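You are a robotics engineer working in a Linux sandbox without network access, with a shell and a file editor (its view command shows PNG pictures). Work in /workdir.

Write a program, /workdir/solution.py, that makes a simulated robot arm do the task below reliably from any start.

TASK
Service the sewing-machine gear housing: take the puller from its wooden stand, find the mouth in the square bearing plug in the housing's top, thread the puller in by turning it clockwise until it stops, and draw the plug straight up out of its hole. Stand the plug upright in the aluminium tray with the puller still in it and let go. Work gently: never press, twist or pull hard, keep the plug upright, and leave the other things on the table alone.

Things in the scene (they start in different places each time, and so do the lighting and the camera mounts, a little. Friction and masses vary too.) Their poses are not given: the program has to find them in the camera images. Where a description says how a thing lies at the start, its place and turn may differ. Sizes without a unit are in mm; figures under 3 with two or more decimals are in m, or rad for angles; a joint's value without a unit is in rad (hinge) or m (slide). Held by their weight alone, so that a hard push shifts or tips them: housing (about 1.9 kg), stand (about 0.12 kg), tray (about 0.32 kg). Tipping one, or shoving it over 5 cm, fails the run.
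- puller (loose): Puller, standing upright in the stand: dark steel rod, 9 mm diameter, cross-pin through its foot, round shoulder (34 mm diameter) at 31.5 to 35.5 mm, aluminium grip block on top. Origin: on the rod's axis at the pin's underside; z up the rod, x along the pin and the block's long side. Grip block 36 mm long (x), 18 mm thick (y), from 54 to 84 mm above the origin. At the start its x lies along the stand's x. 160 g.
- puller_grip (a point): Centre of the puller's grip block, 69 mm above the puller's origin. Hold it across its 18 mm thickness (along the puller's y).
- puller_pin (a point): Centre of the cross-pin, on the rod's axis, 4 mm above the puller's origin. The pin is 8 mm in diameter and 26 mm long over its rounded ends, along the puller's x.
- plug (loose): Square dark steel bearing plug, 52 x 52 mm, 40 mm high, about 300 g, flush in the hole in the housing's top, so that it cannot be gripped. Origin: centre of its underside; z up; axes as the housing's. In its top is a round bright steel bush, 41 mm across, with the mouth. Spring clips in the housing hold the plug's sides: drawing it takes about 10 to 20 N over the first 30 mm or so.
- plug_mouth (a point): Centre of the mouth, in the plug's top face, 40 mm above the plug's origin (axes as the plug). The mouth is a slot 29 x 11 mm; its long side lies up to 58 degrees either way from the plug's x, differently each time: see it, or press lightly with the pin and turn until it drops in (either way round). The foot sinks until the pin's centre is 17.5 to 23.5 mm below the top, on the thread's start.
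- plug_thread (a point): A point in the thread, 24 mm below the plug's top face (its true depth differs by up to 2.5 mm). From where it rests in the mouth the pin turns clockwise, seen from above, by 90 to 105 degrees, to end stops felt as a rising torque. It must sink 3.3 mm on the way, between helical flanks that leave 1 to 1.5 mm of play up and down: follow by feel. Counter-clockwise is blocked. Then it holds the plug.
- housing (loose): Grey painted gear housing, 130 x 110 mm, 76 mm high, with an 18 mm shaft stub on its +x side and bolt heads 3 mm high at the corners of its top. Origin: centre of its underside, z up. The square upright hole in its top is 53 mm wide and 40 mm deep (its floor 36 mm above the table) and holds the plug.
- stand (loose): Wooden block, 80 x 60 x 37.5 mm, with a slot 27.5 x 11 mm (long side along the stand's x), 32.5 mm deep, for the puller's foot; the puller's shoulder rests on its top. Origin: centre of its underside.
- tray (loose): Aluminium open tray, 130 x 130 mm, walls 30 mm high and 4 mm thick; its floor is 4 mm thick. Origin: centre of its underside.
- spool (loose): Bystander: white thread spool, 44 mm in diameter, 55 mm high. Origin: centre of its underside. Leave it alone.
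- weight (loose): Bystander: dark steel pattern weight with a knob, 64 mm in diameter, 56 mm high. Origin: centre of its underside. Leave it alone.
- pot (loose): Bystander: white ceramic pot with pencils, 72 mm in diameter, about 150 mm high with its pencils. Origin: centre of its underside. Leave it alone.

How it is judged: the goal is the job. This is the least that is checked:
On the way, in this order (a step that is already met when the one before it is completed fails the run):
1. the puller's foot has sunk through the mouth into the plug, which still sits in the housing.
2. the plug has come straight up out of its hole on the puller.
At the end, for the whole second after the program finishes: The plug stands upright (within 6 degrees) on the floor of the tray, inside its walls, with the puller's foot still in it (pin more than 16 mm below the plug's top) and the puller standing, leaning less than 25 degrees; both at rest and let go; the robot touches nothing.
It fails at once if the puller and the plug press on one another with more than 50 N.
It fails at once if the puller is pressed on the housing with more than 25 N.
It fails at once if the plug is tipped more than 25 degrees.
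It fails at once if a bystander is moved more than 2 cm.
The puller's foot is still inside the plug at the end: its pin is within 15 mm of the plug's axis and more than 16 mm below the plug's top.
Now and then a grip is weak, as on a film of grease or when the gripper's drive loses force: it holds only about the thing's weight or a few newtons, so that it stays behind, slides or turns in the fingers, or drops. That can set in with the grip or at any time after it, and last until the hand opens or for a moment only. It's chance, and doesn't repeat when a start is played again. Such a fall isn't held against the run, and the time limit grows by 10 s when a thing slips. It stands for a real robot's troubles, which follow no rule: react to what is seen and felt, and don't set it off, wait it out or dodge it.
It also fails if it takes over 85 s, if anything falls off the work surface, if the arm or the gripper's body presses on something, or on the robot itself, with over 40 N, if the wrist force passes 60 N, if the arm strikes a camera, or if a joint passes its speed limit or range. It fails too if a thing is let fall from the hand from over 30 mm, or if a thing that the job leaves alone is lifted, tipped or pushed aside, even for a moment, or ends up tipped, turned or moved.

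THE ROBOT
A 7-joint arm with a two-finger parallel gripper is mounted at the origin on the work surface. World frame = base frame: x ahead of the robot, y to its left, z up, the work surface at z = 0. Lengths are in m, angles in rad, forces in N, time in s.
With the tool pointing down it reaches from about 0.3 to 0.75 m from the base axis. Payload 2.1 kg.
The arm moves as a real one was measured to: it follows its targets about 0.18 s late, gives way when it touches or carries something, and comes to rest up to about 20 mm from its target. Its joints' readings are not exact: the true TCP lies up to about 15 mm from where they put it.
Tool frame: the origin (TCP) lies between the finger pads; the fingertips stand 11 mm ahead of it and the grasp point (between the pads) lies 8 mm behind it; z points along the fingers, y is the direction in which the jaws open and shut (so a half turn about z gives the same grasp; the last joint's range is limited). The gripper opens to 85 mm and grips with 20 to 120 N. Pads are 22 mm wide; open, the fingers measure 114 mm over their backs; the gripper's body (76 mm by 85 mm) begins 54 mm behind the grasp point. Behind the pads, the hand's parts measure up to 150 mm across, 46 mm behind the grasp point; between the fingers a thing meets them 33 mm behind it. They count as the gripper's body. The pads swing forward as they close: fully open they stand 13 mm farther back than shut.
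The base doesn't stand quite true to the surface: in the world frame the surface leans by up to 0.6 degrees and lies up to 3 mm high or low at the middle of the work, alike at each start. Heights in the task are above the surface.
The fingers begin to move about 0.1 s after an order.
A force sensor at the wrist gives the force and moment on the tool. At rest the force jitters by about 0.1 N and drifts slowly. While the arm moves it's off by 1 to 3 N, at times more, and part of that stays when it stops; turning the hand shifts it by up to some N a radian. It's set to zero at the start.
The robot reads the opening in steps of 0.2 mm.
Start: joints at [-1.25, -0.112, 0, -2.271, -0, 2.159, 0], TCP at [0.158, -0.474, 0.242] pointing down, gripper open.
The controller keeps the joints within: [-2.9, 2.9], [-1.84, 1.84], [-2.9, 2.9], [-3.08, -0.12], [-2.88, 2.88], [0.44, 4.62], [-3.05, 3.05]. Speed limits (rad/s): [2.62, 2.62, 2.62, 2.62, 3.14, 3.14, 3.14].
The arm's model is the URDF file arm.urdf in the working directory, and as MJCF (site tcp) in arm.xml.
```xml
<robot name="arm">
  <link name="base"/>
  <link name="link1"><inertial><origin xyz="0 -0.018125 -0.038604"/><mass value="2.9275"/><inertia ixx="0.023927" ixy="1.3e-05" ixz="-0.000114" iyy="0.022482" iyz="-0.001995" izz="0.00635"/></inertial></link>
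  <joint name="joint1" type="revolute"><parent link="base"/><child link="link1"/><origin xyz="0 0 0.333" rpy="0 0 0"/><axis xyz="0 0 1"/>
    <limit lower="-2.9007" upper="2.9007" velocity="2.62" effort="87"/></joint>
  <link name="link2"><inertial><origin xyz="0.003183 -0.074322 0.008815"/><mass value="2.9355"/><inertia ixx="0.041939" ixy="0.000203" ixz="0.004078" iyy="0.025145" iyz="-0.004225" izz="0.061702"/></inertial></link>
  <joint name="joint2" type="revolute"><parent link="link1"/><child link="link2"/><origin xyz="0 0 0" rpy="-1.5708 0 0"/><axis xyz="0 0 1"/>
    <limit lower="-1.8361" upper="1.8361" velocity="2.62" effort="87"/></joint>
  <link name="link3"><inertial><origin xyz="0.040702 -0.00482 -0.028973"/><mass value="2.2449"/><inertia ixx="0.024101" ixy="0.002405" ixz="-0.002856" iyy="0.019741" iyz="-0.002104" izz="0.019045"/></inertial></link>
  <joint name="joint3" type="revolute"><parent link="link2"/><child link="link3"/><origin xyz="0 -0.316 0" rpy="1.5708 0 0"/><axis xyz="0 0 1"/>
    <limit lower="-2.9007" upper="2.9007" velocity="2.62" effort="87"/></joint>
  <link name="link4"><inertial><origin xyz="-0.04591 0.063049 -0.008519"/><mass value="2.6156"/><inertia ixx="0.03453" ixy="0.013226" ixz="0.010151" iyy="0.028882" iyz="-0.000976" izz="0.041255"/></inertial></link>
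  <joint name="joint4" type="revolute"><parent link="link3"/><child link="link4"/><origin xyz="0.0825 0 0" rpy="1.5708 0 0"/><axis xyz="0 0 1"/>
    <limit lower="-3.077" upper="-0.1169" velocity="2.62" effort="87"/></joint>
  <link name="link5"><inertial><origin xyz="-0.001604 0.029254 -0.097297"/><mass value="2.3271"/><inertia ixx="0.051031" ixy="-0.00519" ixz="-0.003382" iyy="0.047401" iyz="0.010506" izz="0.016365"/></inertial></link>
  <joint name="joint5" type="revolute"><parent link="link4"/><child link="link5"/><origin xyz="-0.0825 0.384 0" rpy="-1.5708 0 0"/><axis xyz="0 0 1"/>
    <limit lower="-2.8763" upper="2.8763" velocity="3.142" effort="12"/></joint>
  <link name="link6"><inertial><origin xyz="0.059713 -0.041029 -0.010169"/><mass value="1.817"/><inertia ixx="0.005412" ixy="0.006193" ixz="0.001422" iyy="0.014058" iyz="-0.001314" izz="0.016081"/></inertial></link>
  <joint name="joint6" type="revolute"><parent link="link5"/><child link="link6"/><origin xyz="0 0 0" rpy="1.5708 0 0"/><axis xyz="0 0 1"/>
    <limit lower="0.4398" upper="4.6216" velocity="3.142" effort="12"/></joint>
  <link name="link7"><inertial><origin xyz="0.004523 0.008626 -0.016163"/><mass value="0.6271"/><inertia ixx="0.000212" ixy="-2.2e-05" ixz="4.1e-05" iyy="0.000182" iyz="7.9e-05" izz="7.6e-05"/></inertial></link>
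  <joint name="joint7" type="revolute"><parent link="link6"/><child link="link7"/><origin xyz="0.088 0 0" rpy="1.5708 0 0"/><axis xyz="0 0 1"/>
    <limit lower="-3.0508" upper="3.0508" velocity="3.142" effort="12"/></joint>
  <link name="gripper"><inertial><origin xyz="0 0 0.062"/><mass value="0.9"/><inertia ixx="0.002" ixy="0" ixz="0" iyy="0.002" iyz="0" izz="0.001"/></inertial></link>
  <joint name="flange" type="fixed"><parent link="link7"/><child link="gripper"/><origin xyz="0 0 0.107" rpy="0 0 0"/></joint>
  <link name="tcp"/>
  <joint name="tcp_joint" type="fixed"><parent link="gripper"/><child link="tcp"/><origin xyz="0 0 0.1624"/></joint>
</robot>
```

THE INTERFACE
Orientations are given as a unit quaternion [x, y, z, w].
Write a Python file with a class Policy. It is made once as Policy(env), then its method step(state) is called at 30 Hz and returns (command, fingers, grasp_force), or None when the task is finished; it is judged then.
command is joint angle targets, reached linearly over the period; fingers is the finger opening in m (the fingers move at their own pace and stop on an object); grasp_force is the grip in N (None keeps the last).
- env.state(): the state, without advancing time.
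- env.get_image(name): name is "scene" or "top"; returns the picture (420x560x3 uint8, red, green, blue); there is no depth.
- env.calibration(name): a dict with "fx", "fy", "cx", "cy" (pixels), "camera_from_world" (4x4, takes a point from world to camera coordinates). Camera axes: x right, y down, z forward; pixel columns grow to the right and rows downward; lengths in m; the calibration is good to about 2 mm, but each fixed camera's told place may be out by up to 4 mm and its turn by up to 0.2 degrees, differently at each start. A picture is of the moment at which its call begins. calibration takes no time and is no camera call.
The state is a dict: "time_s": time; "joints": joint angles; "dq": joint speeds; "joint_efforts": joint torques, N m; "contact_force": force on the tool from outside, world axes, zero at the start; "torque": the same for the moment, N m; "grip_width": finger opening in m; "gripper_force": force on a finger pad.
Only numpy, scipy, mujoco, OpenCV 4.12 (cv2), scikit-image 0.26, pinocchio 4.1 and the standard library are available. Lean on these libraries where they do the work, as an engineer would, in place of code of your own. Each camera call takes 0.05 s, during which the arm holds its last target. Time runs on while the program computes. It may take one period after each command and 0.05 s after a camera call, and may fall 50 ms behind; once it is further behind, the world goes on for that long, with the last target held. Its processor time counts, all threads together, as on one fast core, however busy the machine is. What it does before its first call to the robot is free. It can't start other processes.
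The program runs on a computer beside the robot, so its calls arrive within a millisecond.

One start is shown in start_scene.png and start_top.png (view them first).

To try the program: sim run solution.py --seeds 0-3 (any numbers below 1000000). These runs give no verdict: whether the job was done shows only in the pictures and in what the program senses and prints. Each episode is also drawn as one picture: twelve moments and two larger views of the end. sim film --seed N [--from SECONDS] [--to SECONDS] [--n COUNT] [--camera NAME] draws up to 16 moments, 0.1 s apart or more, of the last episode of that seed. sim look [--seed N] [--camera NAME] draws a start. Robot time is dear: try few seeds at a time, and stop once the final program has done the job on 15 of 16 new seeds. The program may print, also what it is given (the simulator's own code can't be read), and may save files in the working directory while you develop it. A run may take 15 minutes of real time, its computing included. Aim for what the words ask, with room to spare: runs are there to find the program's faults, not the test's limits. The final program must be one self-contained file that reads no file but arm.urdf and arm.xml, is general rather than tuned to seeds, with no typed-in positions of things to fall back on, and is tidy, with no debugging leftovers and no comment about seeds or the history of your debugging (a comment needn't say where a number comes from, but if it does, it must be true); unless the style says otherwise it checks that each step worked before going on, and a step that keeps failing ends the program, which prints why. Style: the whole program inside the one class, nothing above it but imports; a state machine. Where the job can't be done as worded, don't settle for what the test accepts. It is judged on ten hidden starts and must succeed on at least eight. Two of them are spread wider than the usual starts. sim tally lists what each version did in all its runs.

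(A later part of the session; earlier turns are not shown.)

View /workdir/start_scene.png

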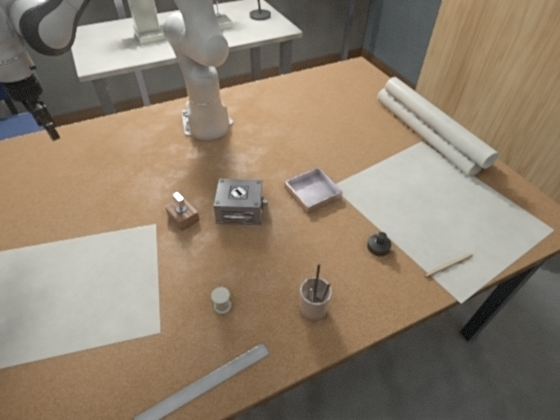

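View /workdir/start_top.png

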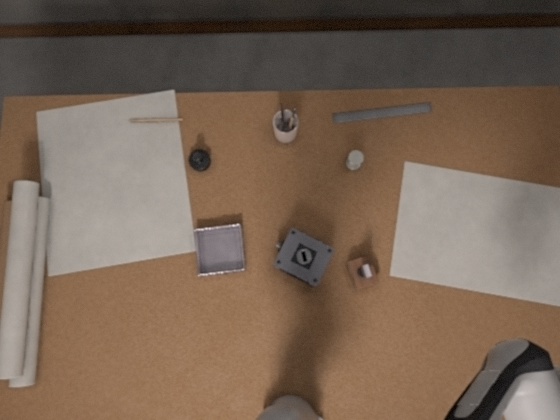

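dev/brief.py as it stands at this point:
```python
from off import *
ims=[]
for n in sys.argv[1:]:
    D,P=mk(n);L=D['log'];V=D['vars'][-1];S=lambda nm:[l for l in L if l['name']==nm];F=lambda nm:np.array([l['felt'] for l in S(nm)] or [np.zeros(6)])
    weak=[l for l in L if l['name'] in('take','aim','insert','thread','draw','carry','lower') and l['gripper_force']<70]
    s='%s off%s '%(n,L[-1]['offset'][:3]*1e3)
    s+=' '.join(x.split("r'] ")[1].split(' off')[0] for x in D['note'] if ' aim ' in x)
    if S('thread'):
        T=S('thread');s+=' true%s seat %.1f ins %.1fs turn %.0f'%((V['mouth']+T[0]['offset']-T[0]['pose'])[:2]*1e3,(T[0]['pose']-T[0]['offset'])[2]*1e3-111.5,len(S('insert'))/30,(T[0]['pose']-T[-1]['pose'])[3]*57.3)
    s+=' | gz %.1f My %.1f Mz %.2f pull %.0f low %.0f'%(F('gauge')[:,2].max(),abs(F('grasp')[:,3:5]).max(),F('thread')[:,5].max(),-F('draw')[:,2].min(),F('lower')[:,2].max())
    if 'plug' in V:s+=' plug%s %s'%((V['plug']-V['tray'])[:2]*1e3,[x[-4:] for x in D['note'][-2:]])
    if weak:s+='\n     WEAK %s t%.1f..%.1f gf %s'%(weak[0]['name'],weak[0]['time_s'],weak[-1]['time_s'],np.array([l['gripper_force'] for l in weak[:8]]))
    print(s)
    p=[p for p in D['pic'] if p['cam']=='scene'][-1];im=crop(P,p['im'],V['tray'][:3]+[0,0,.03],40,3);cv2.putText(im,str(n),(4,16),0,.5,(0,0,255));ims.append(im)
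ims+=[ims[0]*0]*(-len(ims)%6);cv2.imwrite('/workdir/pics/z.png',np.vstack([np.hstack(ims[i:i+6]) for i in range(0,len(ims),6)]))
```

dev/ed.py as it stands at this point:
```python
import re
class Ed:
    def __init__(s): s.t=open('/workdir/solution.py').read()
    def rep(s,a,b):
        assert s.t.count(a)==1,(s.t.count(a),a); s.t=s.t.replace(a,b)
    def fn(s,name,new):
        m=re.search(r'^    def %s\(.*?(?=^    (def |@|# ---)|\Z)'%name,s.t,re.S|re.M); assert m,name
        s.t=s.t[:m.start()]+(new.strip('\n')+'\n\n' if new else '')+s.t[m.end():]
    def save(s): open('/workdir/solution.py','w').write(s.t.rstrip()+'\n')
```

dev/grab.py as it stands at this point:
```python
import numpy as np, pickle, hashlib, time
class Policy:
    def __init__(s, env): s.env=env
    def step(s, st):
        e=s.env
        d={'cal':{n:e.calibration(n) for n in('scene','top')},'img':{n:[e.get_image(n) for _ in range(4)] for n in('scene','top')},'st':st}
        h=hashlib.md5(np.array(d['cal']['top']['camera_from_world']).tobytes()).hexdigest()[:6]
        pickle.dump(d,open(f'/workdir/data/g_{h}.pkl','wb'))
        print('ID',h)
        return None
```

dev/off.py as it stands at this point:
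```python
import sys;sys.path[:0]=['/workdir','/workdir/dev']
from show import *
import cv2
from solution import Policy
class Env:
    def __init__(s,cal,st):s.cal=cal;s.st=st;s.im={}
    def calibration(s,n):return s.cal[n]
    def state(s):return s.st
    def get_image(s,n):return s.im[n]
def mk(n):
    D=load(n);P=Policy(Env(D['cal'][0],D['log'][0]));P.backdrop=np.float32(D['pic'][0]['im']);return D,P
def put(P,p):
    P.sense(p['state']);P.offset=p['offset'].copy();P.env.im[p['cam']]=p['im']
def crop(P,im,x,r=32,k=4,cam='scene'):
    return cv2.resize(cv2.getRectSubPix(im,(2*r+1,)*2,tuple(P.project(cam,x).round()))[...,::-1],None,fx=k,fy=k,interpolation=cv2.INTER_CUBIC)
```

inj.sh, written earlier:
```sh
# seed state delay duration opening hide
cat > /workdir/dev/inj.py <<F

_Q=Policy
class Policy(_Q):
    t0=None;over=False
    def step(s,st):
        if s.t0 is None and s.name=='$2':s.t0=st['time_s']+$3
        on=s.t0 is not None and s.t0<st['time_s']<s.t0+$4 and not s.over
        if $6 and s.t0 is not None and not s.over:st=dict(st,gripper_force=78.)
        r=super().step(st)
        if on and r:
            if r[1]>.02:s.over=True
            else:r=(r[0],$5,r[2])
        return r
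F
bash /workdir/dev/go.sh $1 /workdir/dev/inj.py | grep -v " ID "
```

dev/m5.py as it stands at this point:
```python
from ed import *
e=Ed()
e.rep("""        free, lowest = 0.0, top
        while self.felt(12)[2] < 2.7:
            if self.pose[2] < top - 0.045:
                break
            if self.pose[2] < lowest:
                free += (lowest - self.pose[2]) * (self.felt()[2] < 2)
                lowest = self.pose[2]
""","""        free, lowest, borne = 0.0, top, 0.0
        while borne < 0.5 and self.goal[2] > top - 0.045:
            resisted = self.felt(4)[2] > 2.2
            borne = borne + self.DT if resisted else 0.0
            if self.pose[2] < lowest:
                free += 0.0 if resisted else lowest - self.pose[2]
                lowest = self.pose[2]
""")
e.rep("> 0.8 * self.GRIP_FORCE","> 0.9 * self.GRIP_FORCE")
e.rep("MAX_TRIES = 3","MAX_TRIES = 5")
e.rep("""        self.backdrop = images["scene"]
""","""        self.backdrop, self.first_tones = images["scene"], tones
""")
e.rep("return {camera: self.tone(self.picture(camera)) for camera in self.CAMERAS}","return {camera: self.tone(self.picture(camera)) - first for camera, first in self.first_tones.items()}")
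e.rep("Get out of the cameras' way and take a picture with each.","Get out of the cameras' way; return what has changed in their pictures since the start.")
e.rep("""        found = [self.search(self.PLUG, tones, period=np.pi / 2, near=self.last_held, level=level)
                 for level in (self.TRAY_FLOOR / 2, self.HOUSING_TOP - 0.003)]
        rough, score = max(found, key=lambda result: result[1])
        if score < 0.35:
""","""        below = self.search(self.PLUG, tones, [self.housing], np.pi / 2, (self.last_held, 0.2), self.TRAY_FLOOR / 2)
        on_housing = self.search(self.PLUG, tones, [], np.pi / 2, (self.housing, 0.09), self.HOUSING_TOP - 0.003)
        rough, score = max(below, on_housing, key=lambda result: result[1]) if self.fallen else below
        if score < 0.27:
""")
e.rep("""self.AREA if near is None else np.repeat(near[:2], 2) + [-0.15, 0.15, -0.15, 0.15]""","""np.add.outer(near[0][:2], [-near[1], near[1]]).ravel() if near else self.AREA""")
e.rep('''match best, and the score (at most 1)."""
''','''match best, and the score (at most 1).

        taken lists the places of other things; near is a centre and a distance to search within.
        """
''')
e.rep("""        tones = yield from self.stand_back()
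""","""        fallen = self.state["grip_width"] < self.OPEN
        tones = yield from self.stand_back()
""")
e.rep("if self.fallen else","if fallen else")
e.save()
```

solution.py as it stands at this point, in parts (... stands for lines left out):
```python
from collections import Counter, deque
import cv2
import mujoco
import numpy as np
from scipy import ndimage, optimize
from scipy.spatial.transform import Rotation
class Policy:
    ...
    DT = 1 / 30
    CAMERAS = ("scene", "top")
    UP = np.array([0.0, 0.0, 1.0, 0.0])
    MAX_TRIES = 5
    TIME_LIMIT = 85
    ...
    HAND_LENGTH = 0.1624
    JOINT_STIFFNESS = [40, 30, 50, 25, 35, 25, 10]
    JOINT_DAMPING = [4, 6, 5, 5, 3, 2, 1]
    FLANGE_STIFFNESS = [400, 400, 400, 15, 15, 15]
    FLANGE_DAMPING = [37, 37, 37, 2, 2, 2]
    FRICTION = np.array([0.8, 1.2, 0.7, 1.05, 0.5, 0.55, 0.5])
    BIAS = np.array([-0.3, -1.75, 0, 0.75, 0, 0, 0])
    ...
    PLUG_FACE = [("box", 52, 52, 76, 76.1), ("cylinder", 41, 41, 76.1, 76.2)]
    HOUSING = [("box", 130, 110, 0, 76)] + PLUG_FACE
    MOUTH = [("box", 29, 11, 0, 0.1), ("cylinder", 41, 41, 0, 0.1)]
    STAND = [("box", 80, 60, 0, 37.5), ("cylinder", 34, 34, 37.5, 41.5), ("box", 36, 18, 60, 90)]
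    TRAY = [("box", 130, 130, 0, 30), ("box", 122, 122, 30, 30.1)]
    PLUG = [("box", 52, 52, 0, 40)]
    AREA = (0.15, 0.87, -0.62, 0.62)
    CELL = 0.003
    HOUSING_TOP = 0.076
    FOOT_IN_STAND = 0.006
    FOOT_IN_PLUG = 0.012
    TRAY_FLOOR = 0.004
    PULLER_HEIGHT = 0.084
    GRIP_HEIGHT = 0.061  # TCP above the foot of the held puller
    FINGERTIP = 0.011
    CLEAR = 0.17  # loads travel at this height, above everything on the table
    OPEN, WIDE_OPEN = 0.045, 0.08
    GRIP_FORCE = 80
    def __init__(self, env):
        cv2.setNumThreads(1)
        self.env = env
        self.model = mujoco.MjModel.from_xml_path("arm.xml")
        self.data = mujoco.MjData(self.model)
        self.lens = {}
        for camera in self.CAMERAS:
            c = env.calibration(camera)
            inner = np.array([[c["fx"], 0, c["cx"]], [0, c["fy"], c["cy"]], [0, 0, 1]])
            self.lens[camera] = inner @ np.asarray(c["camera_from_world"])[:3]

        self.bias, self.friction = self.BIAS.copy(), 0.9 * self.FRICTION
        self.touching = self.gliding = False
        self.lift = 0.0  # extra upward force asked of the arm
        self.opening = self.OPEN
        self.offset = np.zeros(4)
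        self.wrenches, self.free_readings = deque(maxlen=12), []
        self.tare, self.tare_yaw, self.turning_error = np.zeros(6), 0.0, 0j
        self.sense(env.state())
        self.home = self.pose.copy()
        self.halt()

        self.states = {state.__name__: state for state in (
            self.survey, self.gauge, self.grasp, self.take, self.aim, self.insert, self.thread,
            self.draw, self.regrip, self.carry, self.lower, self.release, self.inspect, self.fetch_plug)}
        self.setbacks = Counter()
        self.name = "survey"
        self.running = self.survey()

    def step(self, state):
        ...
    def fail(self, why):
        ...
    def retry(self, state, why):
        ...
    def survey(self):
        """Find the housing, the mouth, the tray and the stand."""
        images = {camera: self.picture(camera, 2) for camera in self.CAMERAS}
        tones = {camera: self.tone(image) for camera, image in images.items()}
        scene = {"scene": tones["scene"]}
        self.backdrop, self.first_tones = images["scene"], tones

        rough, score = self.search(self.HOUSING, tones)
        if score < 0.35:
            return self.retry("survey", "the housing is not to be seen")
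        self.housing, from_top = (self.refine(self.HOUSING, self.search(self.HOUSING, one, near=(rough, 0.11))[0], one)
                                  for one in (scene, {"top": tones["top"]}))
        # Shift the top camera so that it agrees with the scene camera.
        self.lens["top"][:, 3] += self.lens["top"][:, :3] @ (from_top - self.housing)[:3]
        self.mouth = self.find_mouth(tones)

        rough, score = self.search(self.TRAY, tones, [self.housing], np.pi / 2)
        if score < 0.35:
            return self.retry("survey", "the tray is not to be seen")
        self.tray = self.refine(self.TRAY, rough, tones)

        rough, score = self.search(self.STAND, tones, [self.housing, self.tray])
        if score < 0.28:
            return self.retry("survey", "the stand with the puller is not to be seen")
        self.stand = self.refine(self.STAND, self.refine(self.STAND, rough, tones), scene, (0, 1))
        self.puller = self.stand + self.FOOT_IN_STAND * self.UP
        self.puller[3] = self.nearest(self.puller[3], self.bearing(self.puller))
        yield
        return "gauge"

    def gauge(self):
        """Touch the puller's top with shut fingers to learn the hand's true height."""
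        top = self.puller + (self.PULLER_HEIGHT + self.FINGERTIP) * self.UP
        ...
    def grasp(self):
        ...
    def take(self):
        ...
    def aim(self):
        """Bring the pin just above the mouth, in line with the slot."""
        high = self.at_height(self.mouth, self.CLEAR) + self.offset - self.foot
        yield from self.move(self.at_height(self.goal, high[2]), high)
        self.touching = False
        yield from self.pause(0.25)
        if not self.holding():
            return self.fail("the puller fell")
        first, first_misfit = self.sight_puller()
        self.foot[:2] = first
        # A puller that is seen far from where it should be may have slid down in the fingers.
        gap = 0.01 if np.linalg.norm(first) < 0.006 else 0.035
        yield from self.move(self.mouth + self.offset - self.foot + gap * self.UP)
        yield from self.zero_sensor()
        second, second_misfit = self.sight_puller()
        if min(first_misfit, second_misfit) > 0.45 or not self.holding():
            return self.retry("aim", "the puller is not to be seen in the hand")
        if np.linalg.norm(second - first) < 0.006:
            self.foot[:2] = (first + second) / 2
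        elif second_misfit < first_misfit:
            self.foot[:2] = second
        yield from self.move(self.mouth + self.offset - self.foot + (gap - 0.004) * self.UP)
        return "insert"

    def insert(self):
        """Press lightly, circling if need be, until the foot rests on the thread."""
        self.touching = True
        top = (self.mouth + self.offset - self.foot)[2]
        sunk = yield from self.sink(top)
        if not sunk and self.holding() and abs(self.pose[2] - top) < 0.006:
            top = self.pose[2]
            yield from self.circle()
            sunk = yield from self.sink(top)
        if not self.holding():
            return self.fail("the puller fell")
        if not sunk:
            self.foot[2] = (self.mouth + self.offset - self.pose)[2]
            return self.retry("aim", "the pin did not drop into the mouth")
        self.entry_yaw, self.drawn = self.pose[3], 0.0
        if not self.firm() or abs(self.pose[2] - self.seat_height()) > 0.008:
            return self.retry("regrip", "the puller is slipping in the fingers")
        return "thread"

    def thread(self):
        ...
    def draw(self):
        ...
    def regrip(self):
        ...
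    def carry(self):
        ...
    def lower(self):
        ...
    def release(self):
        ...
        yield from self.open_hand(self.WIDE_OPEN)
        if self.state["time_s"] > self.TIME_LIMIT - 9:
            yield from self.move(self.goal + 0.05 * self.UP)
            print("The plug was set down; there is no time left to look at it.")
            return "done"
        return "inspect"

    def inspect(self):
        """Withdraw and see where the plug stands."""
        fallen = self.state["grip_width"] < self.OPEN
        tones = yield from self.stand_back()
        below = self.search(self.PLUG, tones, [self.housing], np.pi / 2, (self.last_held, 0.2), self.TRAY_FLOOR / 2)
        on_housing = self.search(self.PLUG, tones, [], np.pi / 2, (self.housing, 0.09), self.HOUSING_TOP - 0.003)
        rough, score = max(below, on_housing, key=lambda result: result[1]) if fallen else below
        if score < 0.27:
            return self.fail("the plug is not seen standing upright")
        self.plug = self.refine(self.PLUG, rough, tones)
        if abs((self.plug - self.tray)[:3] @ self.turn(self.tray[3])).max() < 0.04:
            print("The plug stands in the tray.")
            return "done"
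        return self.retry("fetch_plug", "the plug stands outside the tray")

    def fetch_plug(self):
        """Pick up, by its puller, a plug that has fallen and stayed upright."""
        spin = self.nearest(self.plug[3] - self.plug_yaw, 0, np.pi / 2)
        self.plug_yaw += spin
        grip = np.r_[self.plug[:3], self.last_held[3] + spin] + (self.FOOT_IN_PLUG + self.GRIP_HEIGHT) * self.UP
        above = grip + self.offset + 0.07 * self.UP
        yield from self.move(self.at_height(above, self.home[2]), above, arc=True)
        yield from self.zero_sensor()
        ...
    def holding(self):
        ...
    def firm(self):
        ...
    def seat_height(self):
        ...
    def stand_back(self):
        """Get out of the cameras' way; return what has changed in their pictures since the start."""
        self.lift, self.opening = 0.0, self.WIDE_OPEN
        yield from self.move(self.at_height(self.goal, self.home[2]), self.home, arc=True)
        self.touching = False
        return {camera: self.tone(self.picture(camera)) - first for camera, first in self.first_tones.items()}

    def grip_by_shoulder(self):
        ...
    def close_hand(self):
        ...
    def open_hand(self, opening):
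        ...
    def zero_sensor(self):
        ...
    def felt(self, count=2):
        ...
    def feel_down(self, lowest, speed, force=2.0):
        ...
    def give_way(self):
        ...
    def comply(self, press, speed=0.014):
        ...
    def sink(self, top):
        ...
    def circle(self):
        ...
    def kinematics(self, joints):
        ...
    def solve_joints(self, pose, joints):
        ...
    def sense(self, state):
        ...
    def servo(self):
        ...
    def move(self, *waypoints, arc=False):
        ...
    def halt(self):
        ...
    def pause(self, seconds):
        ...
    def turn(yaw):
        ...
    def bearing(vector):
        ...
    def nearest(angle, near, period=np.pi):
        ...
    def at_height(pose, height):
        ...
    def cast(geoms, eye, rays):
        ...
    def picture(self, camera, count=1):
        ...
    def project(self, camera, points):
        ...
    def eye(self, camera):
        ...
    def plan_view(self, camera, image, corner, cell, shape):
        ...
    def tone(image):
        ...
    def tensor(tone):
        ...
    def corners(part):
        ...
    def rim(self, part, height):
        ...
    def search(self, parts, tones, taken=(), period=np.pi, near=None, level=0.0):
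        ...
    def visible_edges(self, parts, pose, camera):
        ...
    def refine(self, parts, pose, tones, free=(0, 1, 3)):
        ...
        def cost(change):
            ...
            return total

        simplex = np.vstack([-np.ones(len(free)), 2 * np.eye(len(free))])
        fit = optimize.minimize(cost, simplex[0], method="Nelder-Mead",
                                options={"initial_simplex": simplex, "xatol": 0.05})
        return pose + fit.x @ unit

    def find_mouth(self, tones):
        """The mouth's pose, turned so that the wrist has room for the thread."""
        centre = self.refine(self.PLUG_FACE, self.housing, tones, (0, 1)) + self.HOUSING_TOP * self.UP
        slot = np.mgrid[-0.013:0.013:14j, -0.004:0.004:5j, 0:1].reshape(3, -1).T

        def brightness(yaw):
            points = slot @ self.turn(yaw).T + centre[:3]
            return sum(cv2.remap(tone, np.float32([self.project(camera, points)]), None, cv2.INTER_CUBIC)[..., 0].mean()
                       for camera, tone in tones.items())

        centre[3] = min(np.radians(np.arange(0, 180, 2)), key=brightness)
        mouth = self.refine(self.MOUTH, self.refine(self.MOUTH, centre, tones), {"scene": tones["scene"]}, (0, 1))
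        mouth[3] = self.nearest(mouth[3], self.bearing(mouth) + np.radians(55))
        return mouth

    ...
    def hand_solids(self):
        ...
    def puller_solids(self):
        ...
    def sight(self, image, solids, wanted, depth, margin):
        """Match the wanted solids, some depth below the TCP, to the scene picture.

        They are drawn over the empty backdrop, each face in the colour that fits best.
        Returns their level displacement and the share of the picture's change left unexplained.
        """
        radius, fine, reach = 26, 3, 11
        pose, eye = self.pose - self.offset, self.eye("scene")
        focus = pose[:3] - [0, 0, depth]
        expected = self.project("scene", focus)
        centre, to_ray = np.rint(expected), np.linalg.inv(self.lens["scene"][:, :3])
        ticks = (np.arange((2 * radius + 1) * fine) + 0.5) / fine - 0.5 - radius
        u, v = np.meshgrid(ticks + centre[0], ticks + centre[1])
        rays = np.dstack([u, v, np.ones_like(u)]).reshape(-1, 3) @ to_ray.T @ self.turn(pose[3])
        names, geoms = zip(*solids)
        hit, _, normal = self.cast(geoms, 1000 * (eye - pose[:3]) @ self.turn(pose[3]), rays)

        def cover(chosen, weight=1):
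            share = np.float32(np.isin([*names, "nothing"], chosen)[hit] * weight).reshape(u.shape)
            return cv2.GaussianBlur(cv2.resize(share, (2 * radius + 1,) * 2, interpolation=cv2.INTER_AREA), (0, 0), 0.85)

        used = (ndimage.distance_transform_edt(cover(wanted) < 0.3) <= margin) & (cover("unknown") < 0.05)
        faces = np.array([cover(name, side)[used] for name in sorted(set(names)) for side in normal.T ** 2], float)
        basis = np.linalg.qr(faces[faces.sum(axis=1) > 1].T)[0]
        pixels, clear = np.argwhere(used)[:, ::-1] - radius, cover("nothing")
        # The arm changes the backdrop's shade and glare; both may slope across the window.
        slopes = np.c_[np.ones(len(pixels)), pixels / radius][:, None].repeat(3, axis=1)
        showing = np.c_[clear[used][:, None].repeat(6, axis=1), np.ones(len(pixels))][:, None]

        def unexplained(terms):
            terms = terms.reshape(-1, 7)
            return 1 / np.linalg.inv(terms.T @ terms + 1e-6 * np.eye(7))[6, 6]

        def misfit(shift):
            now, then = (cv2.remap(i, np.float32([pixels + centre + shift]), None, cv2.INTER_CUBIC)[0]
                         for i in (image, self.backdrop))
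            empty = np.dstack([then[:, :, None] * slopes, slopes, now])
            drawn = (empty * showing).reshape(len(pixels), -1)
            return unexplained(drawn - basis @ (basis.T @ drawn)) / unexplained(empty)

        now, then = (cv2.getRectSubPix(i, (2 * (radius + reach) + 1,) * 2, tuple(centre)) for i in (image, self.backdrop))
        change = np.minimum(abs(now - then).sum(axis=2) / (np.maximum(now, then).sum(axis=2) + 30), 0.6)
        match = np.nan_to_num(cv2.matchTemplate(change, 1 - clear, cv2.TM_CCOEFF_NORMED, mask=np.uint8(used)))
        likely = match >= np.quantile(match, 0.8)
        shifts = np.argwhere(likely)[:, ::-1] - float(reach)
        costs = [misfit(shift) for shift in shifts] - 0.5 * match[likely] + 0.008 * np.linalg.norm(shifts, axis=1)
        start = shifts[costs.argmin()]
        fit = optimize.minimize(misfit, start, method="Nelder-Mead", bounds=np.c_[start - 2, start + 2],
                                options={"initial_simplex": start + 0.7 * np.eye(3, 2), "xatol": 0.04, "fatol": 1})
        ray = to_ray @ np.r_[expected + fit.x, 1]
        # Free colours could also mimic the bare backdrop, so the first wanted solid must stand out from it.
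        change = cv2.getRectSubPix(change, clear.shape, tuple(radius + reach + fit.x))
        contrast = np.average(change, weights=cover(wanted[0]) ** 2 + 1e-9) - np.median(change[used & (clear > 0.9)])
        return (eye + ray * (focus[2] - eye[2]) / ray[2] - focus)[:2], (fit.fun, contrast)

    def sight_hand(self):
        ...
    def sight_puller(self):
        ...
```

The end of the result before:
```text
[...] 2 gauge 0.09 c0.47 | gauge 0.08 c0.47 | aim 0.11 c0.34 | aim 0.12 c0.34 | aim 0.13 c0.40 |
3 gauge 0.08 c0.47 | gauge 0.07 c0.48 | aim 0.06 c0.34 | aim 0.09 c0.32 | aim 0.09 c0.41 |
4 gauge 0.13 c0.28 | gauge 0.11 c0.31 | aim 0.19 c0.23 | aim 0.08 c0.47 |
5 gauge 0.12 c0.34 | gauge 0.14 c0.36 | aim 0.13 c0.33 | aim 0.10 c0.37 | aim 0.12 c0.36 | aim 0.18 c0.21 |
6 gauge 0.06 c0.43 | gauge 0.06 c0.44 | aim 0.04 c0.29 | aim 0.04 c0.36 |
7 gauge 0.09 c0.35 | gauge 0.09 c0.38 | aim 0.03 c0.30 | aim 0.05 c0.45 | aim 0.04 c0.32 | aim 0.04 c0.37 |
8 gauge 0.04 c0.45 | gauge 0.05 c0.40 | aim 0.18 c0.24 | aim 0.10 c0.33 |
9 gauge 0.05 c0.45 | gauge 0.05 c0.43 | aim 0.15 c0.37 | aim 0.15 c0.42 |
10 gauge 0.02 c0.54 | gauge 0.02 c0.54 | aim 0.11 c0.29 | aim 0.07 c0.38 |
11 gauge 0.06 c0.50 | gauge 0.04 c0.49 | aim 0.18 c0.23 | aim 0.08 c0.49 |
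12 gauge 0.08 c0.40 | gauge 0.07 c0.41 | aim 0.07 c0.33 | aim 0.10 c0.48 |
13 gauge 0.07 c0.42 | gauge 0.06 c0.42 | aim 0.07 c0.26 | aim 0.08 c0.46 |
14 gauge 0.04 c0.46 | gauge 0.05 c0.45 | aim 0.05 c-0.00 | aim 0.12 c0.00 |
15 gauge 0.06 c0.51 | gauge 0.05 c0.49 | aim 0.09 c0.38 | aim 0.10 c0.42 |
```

```bash
cd /workdir; sed -i 's/\[:2\], (fit.fun, contrast)/[:2], fit.fun if contrast > 0.08 else 1.0/' solution.py
bash dev/inj.sh 15 carry 2.3 0.5 0.0184 0; bash dev/inj.sh 16 take 0 1.0 0.0184 1;  bash dev/inj.sh 17 aim 2.0 0.09 0.0184 0; bash dev/inj.sh 18 carry 0.2 0.6 0.0184 0; python3 dev/brief.py 15 16 17 18
```

View /workdir/pics/z.png

```text
seed 15: ran (62.08 s, 2.19 s of it while the program computed)
  peaks (forces smoothed over 0.04 s; joint_speed as a share of its limit): {'wrist_N': 14.39, 'joint_speed': 0.4}
  printed:
    34.5 s, 'carry': the plug fell; going to 'inspect'.
    37.0 s, 'inspect': the plug stands outside the tray; going to 'fetch_plug'.
    The plug stands in the tray.
    END done 60.7
1 run
seed 15 drawn, picture: /workdir/pics/film_38_15.png
seed 16: ran (19.93 s, 2.63 s of it while the program computed)
  peaks (forces smoothed over 0.04 s; joint_speed as a share of its limit): {'wrist_N': 3.45, 'joint_speed': 0.37}
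  printed:
    Giving up in 'aim': the puller fell.
    END failed 18.6
1 run
seed 16 drawn, picture: /workdir/pics/film_39_16.png
seed 17: ran (54.84 s, 2.14 s of it while the program computed)
  peaks (forces smoothed over 0.04 s; joint_speed as a share of its limit): {'wrist_N': 16.81, 'joint_speed': 0.56}
  printed:
    22.0 s, 'insert': the pin did not drop into the mouth; going to 'aim'.
    28.9 s, 'insert': the puller is slipping in the fingers; going to 'regrip'.
    The plug stands in the tray.
    END done 53.4
1 run
seed 17 drawn, picture: /workdir/pics/film_40_17.png
seed 18: ran (61.39 s, 2.17 s of it while the program computed)
  peaks (forces smoothed over 0.04 s; joint_speed as a share of its limit): {'wrist_N': 15.43, 'joint_speed': 0.41}
  printed:
    32.7 s, 'carry': the plug fell; going to 'inspect'.
    36.0 s, 'inspect': the plug stands outside the tray; going to 'fetch_plug'.
    The plug stands in the tray.
    END done 60.0
1 run
seed 18 drawn, picture: /workdir/pics/film_41_18.png
15 off[ 7.5 -6.2  9.4] [1.6 1.5] 0.09 [2.4 1.2] 0.08 true[1.6 1.4] seat 0.6 ins 3.0s turn 102 | gz 4.2 My 0.5 Mz 0.27 pull 13 low 8 plug[2.6 1.3] ['0.36', '0.35']
     WEAK carry t33.4..34.5 gf [0.  0.1 0.  0.  0.  0.  0.  0. ]
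16 off[ 6.7 -6.8 10.6]  | gz 3.9 My 0.4 Mz 0.00 pull -0 low 0
17 off[ 7.6 -1.   9.5] [13.9  2.2] 0.13 [10.9  2.9] 0.15 [2.1 4.8] 0.08 [2.5 4.6] 0.10 true[2.3 4.5] seat 3.6 ins 4.6s turn 103 | gz 6.7 My 0.5 Mz 0.28 pull 16 low 5 plug[0.2 2.1] ['0.39', '0.21']
     WEAK aim t16.6..16.6 gf [0.4 0. ]
18 off[ 7.5 -9.1 10.4] [-3.  -5.4] 0.19 [-2.2 -3.1] 0.08 true[-2.5 -4.4] seat 0.4 ins 4.7s turn 101 | gz 6.8 My 0.8 Mz 0.26 pull 14 low 7 plug[5.  3.3] ['0.48', '0.32']
     WEAK carry t31.8..32.6 gf [0.  0.  0.  0.1 0.  0.  0.  0. ]
```

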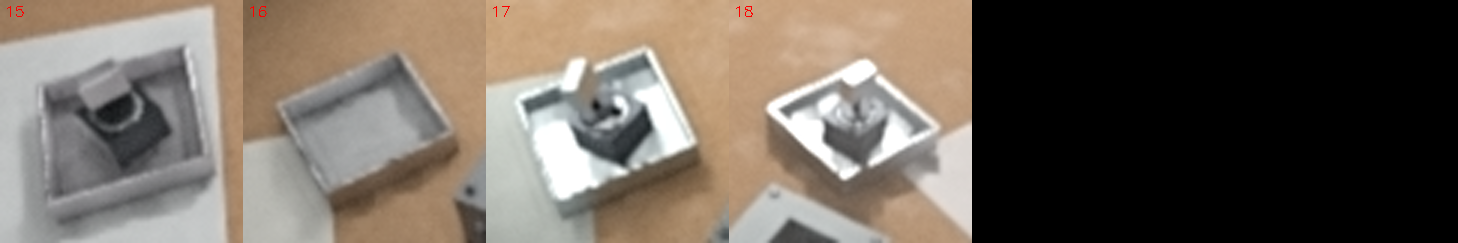

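```bash
cd /workdir; cat > dev/m7.py <<'E'
from ed import *
e=Ed()
e.t=e.t.replace('return self.fail("the puller fell")','return self.retry("seek_puller", "the puller has left the hand")')
e.rep('''    def insert(self):''','''    def seek_puller(self):
        """See whether the lost puller has stayed in its stand."""
        tones = yield from self.stand_back()
        if not self.find_puller(tones, (self.puller, 0.1)):
            return self.fail("the puller has fallen, and can only be taken from its stand")
        self.opening = self.OPEN
        return "gauge"

    def insert(self):''')
e.rep("self.aim, self.insert, self.thread,\n            self.draw,","self.aim, self.seek_puller, self.insert, self.thread,\n            self.draw,")
e.rep('''        rough, score = self.search(self.STAND, tones, [self.housing, self.tray])
        if score < 0.28:
            return self.retry("survey", "the stand with the puller is not to be seen")
        self.stand = self.refine(self.STAND, self.refine(self.STAND, rough, tones), scene, (0, 1))
        self.puller = self.stand + self.FOOT_IN_STAND * self.UP
        self.puller[3] = self.nearest(self.puller[3], self.bearing(self.puller))
''','''        if not self.find_puller(tones):
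            return self.retry("survey", "the stand with the puller is not to be seen")
''')
e.rep('''    def find_mouth(''','''    def find_puller(self, tones, near=None):
        """Locate the puller in its stand; tell whether it is there."""
        rough, score = self.search(self.STAND, tones, [self.housing, self.tray], near=near)
        stand = self.refine(self.STAND, self.refine(self.STAND, rough, tones), {"scene": tones["scene"]}, (0, 1))
        self.puller = np.r_[stand[:2], self.FOOT_IN_STAND, self.nearest(stand[3], self.bearing(stand))]
        return score > 0.33

    def find_mouth(''')
e.rep("return {camera: self.tone(self.picture(camera)) - first for camera, first in self.first_tones.items()}","return {camera: self.tone(self.picture(camera)) for camera in self.CAMERAS}")
e.rep("Get out of the cameras' way; return what has changed in their pictures since the start.","Get out of the cameras' way and take a picture with each.")
e.fn('inspect','''
    def inspect(self):
        """Withdraw and see, from what has changed in the pictures, where the plug stands."""
        tones = yield from self.stand_back()
        changes = {camera: tones[camera] - self.first_tones[camera] for camera in self.CAMERAS}
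        places = [([self.housing], (self.last_held, 0.2), self.TRAY_FLOOR / 2)]
        if np.linalg.norm((self.last_held - self.housing)[:2]) < 0.09:
            places.append(([], (self.housing, 0.09), self.HOUSING_TOP - 0.003))
        rough, score = max((self.search(self.PLUG, changes, taken, np.pi / 2, near, level)
                            for taken, near, level in places), key=lambda found: found[1])
        if score < 0.27:
            return self.fail("the plug is not seen standing upright")
        self.plug = self.refine(self.PLUG, rough, changes)
        if abs((self.plug - self.tray)[:3] @ self.turn(self.tray[3])).max() < 0.04:
            print("The plug stands in the tray.")
            return "done"
        return self.retry("fetch_plug", "the plug stands outside the tray")
''')
e.save()
E
python3 dev/m7.py; sed -i 's/range(4)/range(2)/' dev/grab.py; sim run dev/grab.py --seeds 100-139 | tail -1
cat > dev/t7.py <<'E'
from off import *
import glob
class Q(Policy):
    def search(s,*a,**k):
        r=super().search(*a,**k);s.sc.append(r[1]);return r
ims=[];R=[]
for f in sorted(glob.glob('data/g_*'))+sorted(glob.glob('data/s*.pkl')):
    d=pickle.load(open(f,'rb'));P=Q(Env(d['cal'],d['st']));P.sc=[];P.env.im={c:np.mean(d['img'][c][:2],0) for c in P.CAMERAS}
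    try:next(P.survey())
    except StopIteration:print('FAIL',f,P.sc);continue
    T=P.first_tones;ms=[P.refine(P.MOUTH,P.mouth,{c:T[c]}) for c in T]
    R.append(np.r_[np.array(P.sc)*100,(P.mouth-P.housing)[:2]*1e3,(ms[0]-ms[1])[3]*57.3,[np.hypot(*x[:2])*1e3 for x in(P.housing,P.tray,P.puller)]])
    t=[]
    for parts,pose,r,k in((P.MOUTH,P.mouth,10,5),(P.STAND,P.at_height(P.puller,0),26,105/53),(P.TRAY,P.tray,37,1.4)):
        x=pose[:3]+[0,0,.03*(r>10)];im=crop(P,d['img']['top'][0],x,r,k,'top');pts,_=P.visible_edges(parts,pose,'top')
        for u in (P.project('top',pts@P.turn(pose[3]).T+pose[:3])-P.project('top',x).round()+r+.5)[::2]*k:cv2.circle(im,(int(u[0]),int(u[1])),0,(0,255,0))
        t.append(im)
    ims.append(np.hstack(t))
R=np.array(R);print(R.min(0),R.max(0),R.mean(0),R.std(0),sep='\n')
cv2.imwrite('pics/z.png',np.vstack([np.hstack(ims[i:i+5]) for i in range(0,40,5)]))
sc=[]
for n in(4,5,6,7,8,9,10,11,12,13):
    D,P=mk(n);V=D['vars'][-1];T1={p['cam']:P.tone(np.float32(p['im'])) for p in D['pic'][-2:]};sc.append(P.search(P.STAND,T1,[V['housing']],near=(V['stand'],.1))[1]*100)
print('empty stand',np.array(sc))
E
OMP_NUM_THREADS=1 python3 dev/t7.py
```

View /workdir/pics/z.png

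```text
40 run
[ 46.   61.1  71.1  46.8  41.4  -2.8  -1.3  -8.5 438.6 428.4 429.1]
[ 75.8  79.1  82.2  78.3  57.2   1.    1.7   5.9 692.4 691.2 699.2]
[ 66.1  71.4  76.2  66.   50.3  -0.7   0.4  -1.3 562.  592.  578.6]
[ 6.9  4.   2.4  7.6  3.4  0.7  0.5  2.7 67.2 65.4 70.4]
empty stand [33.9 31.1 32.6 31.2 27.1 23.7 37.2 32.7 26.8 30.3]
```

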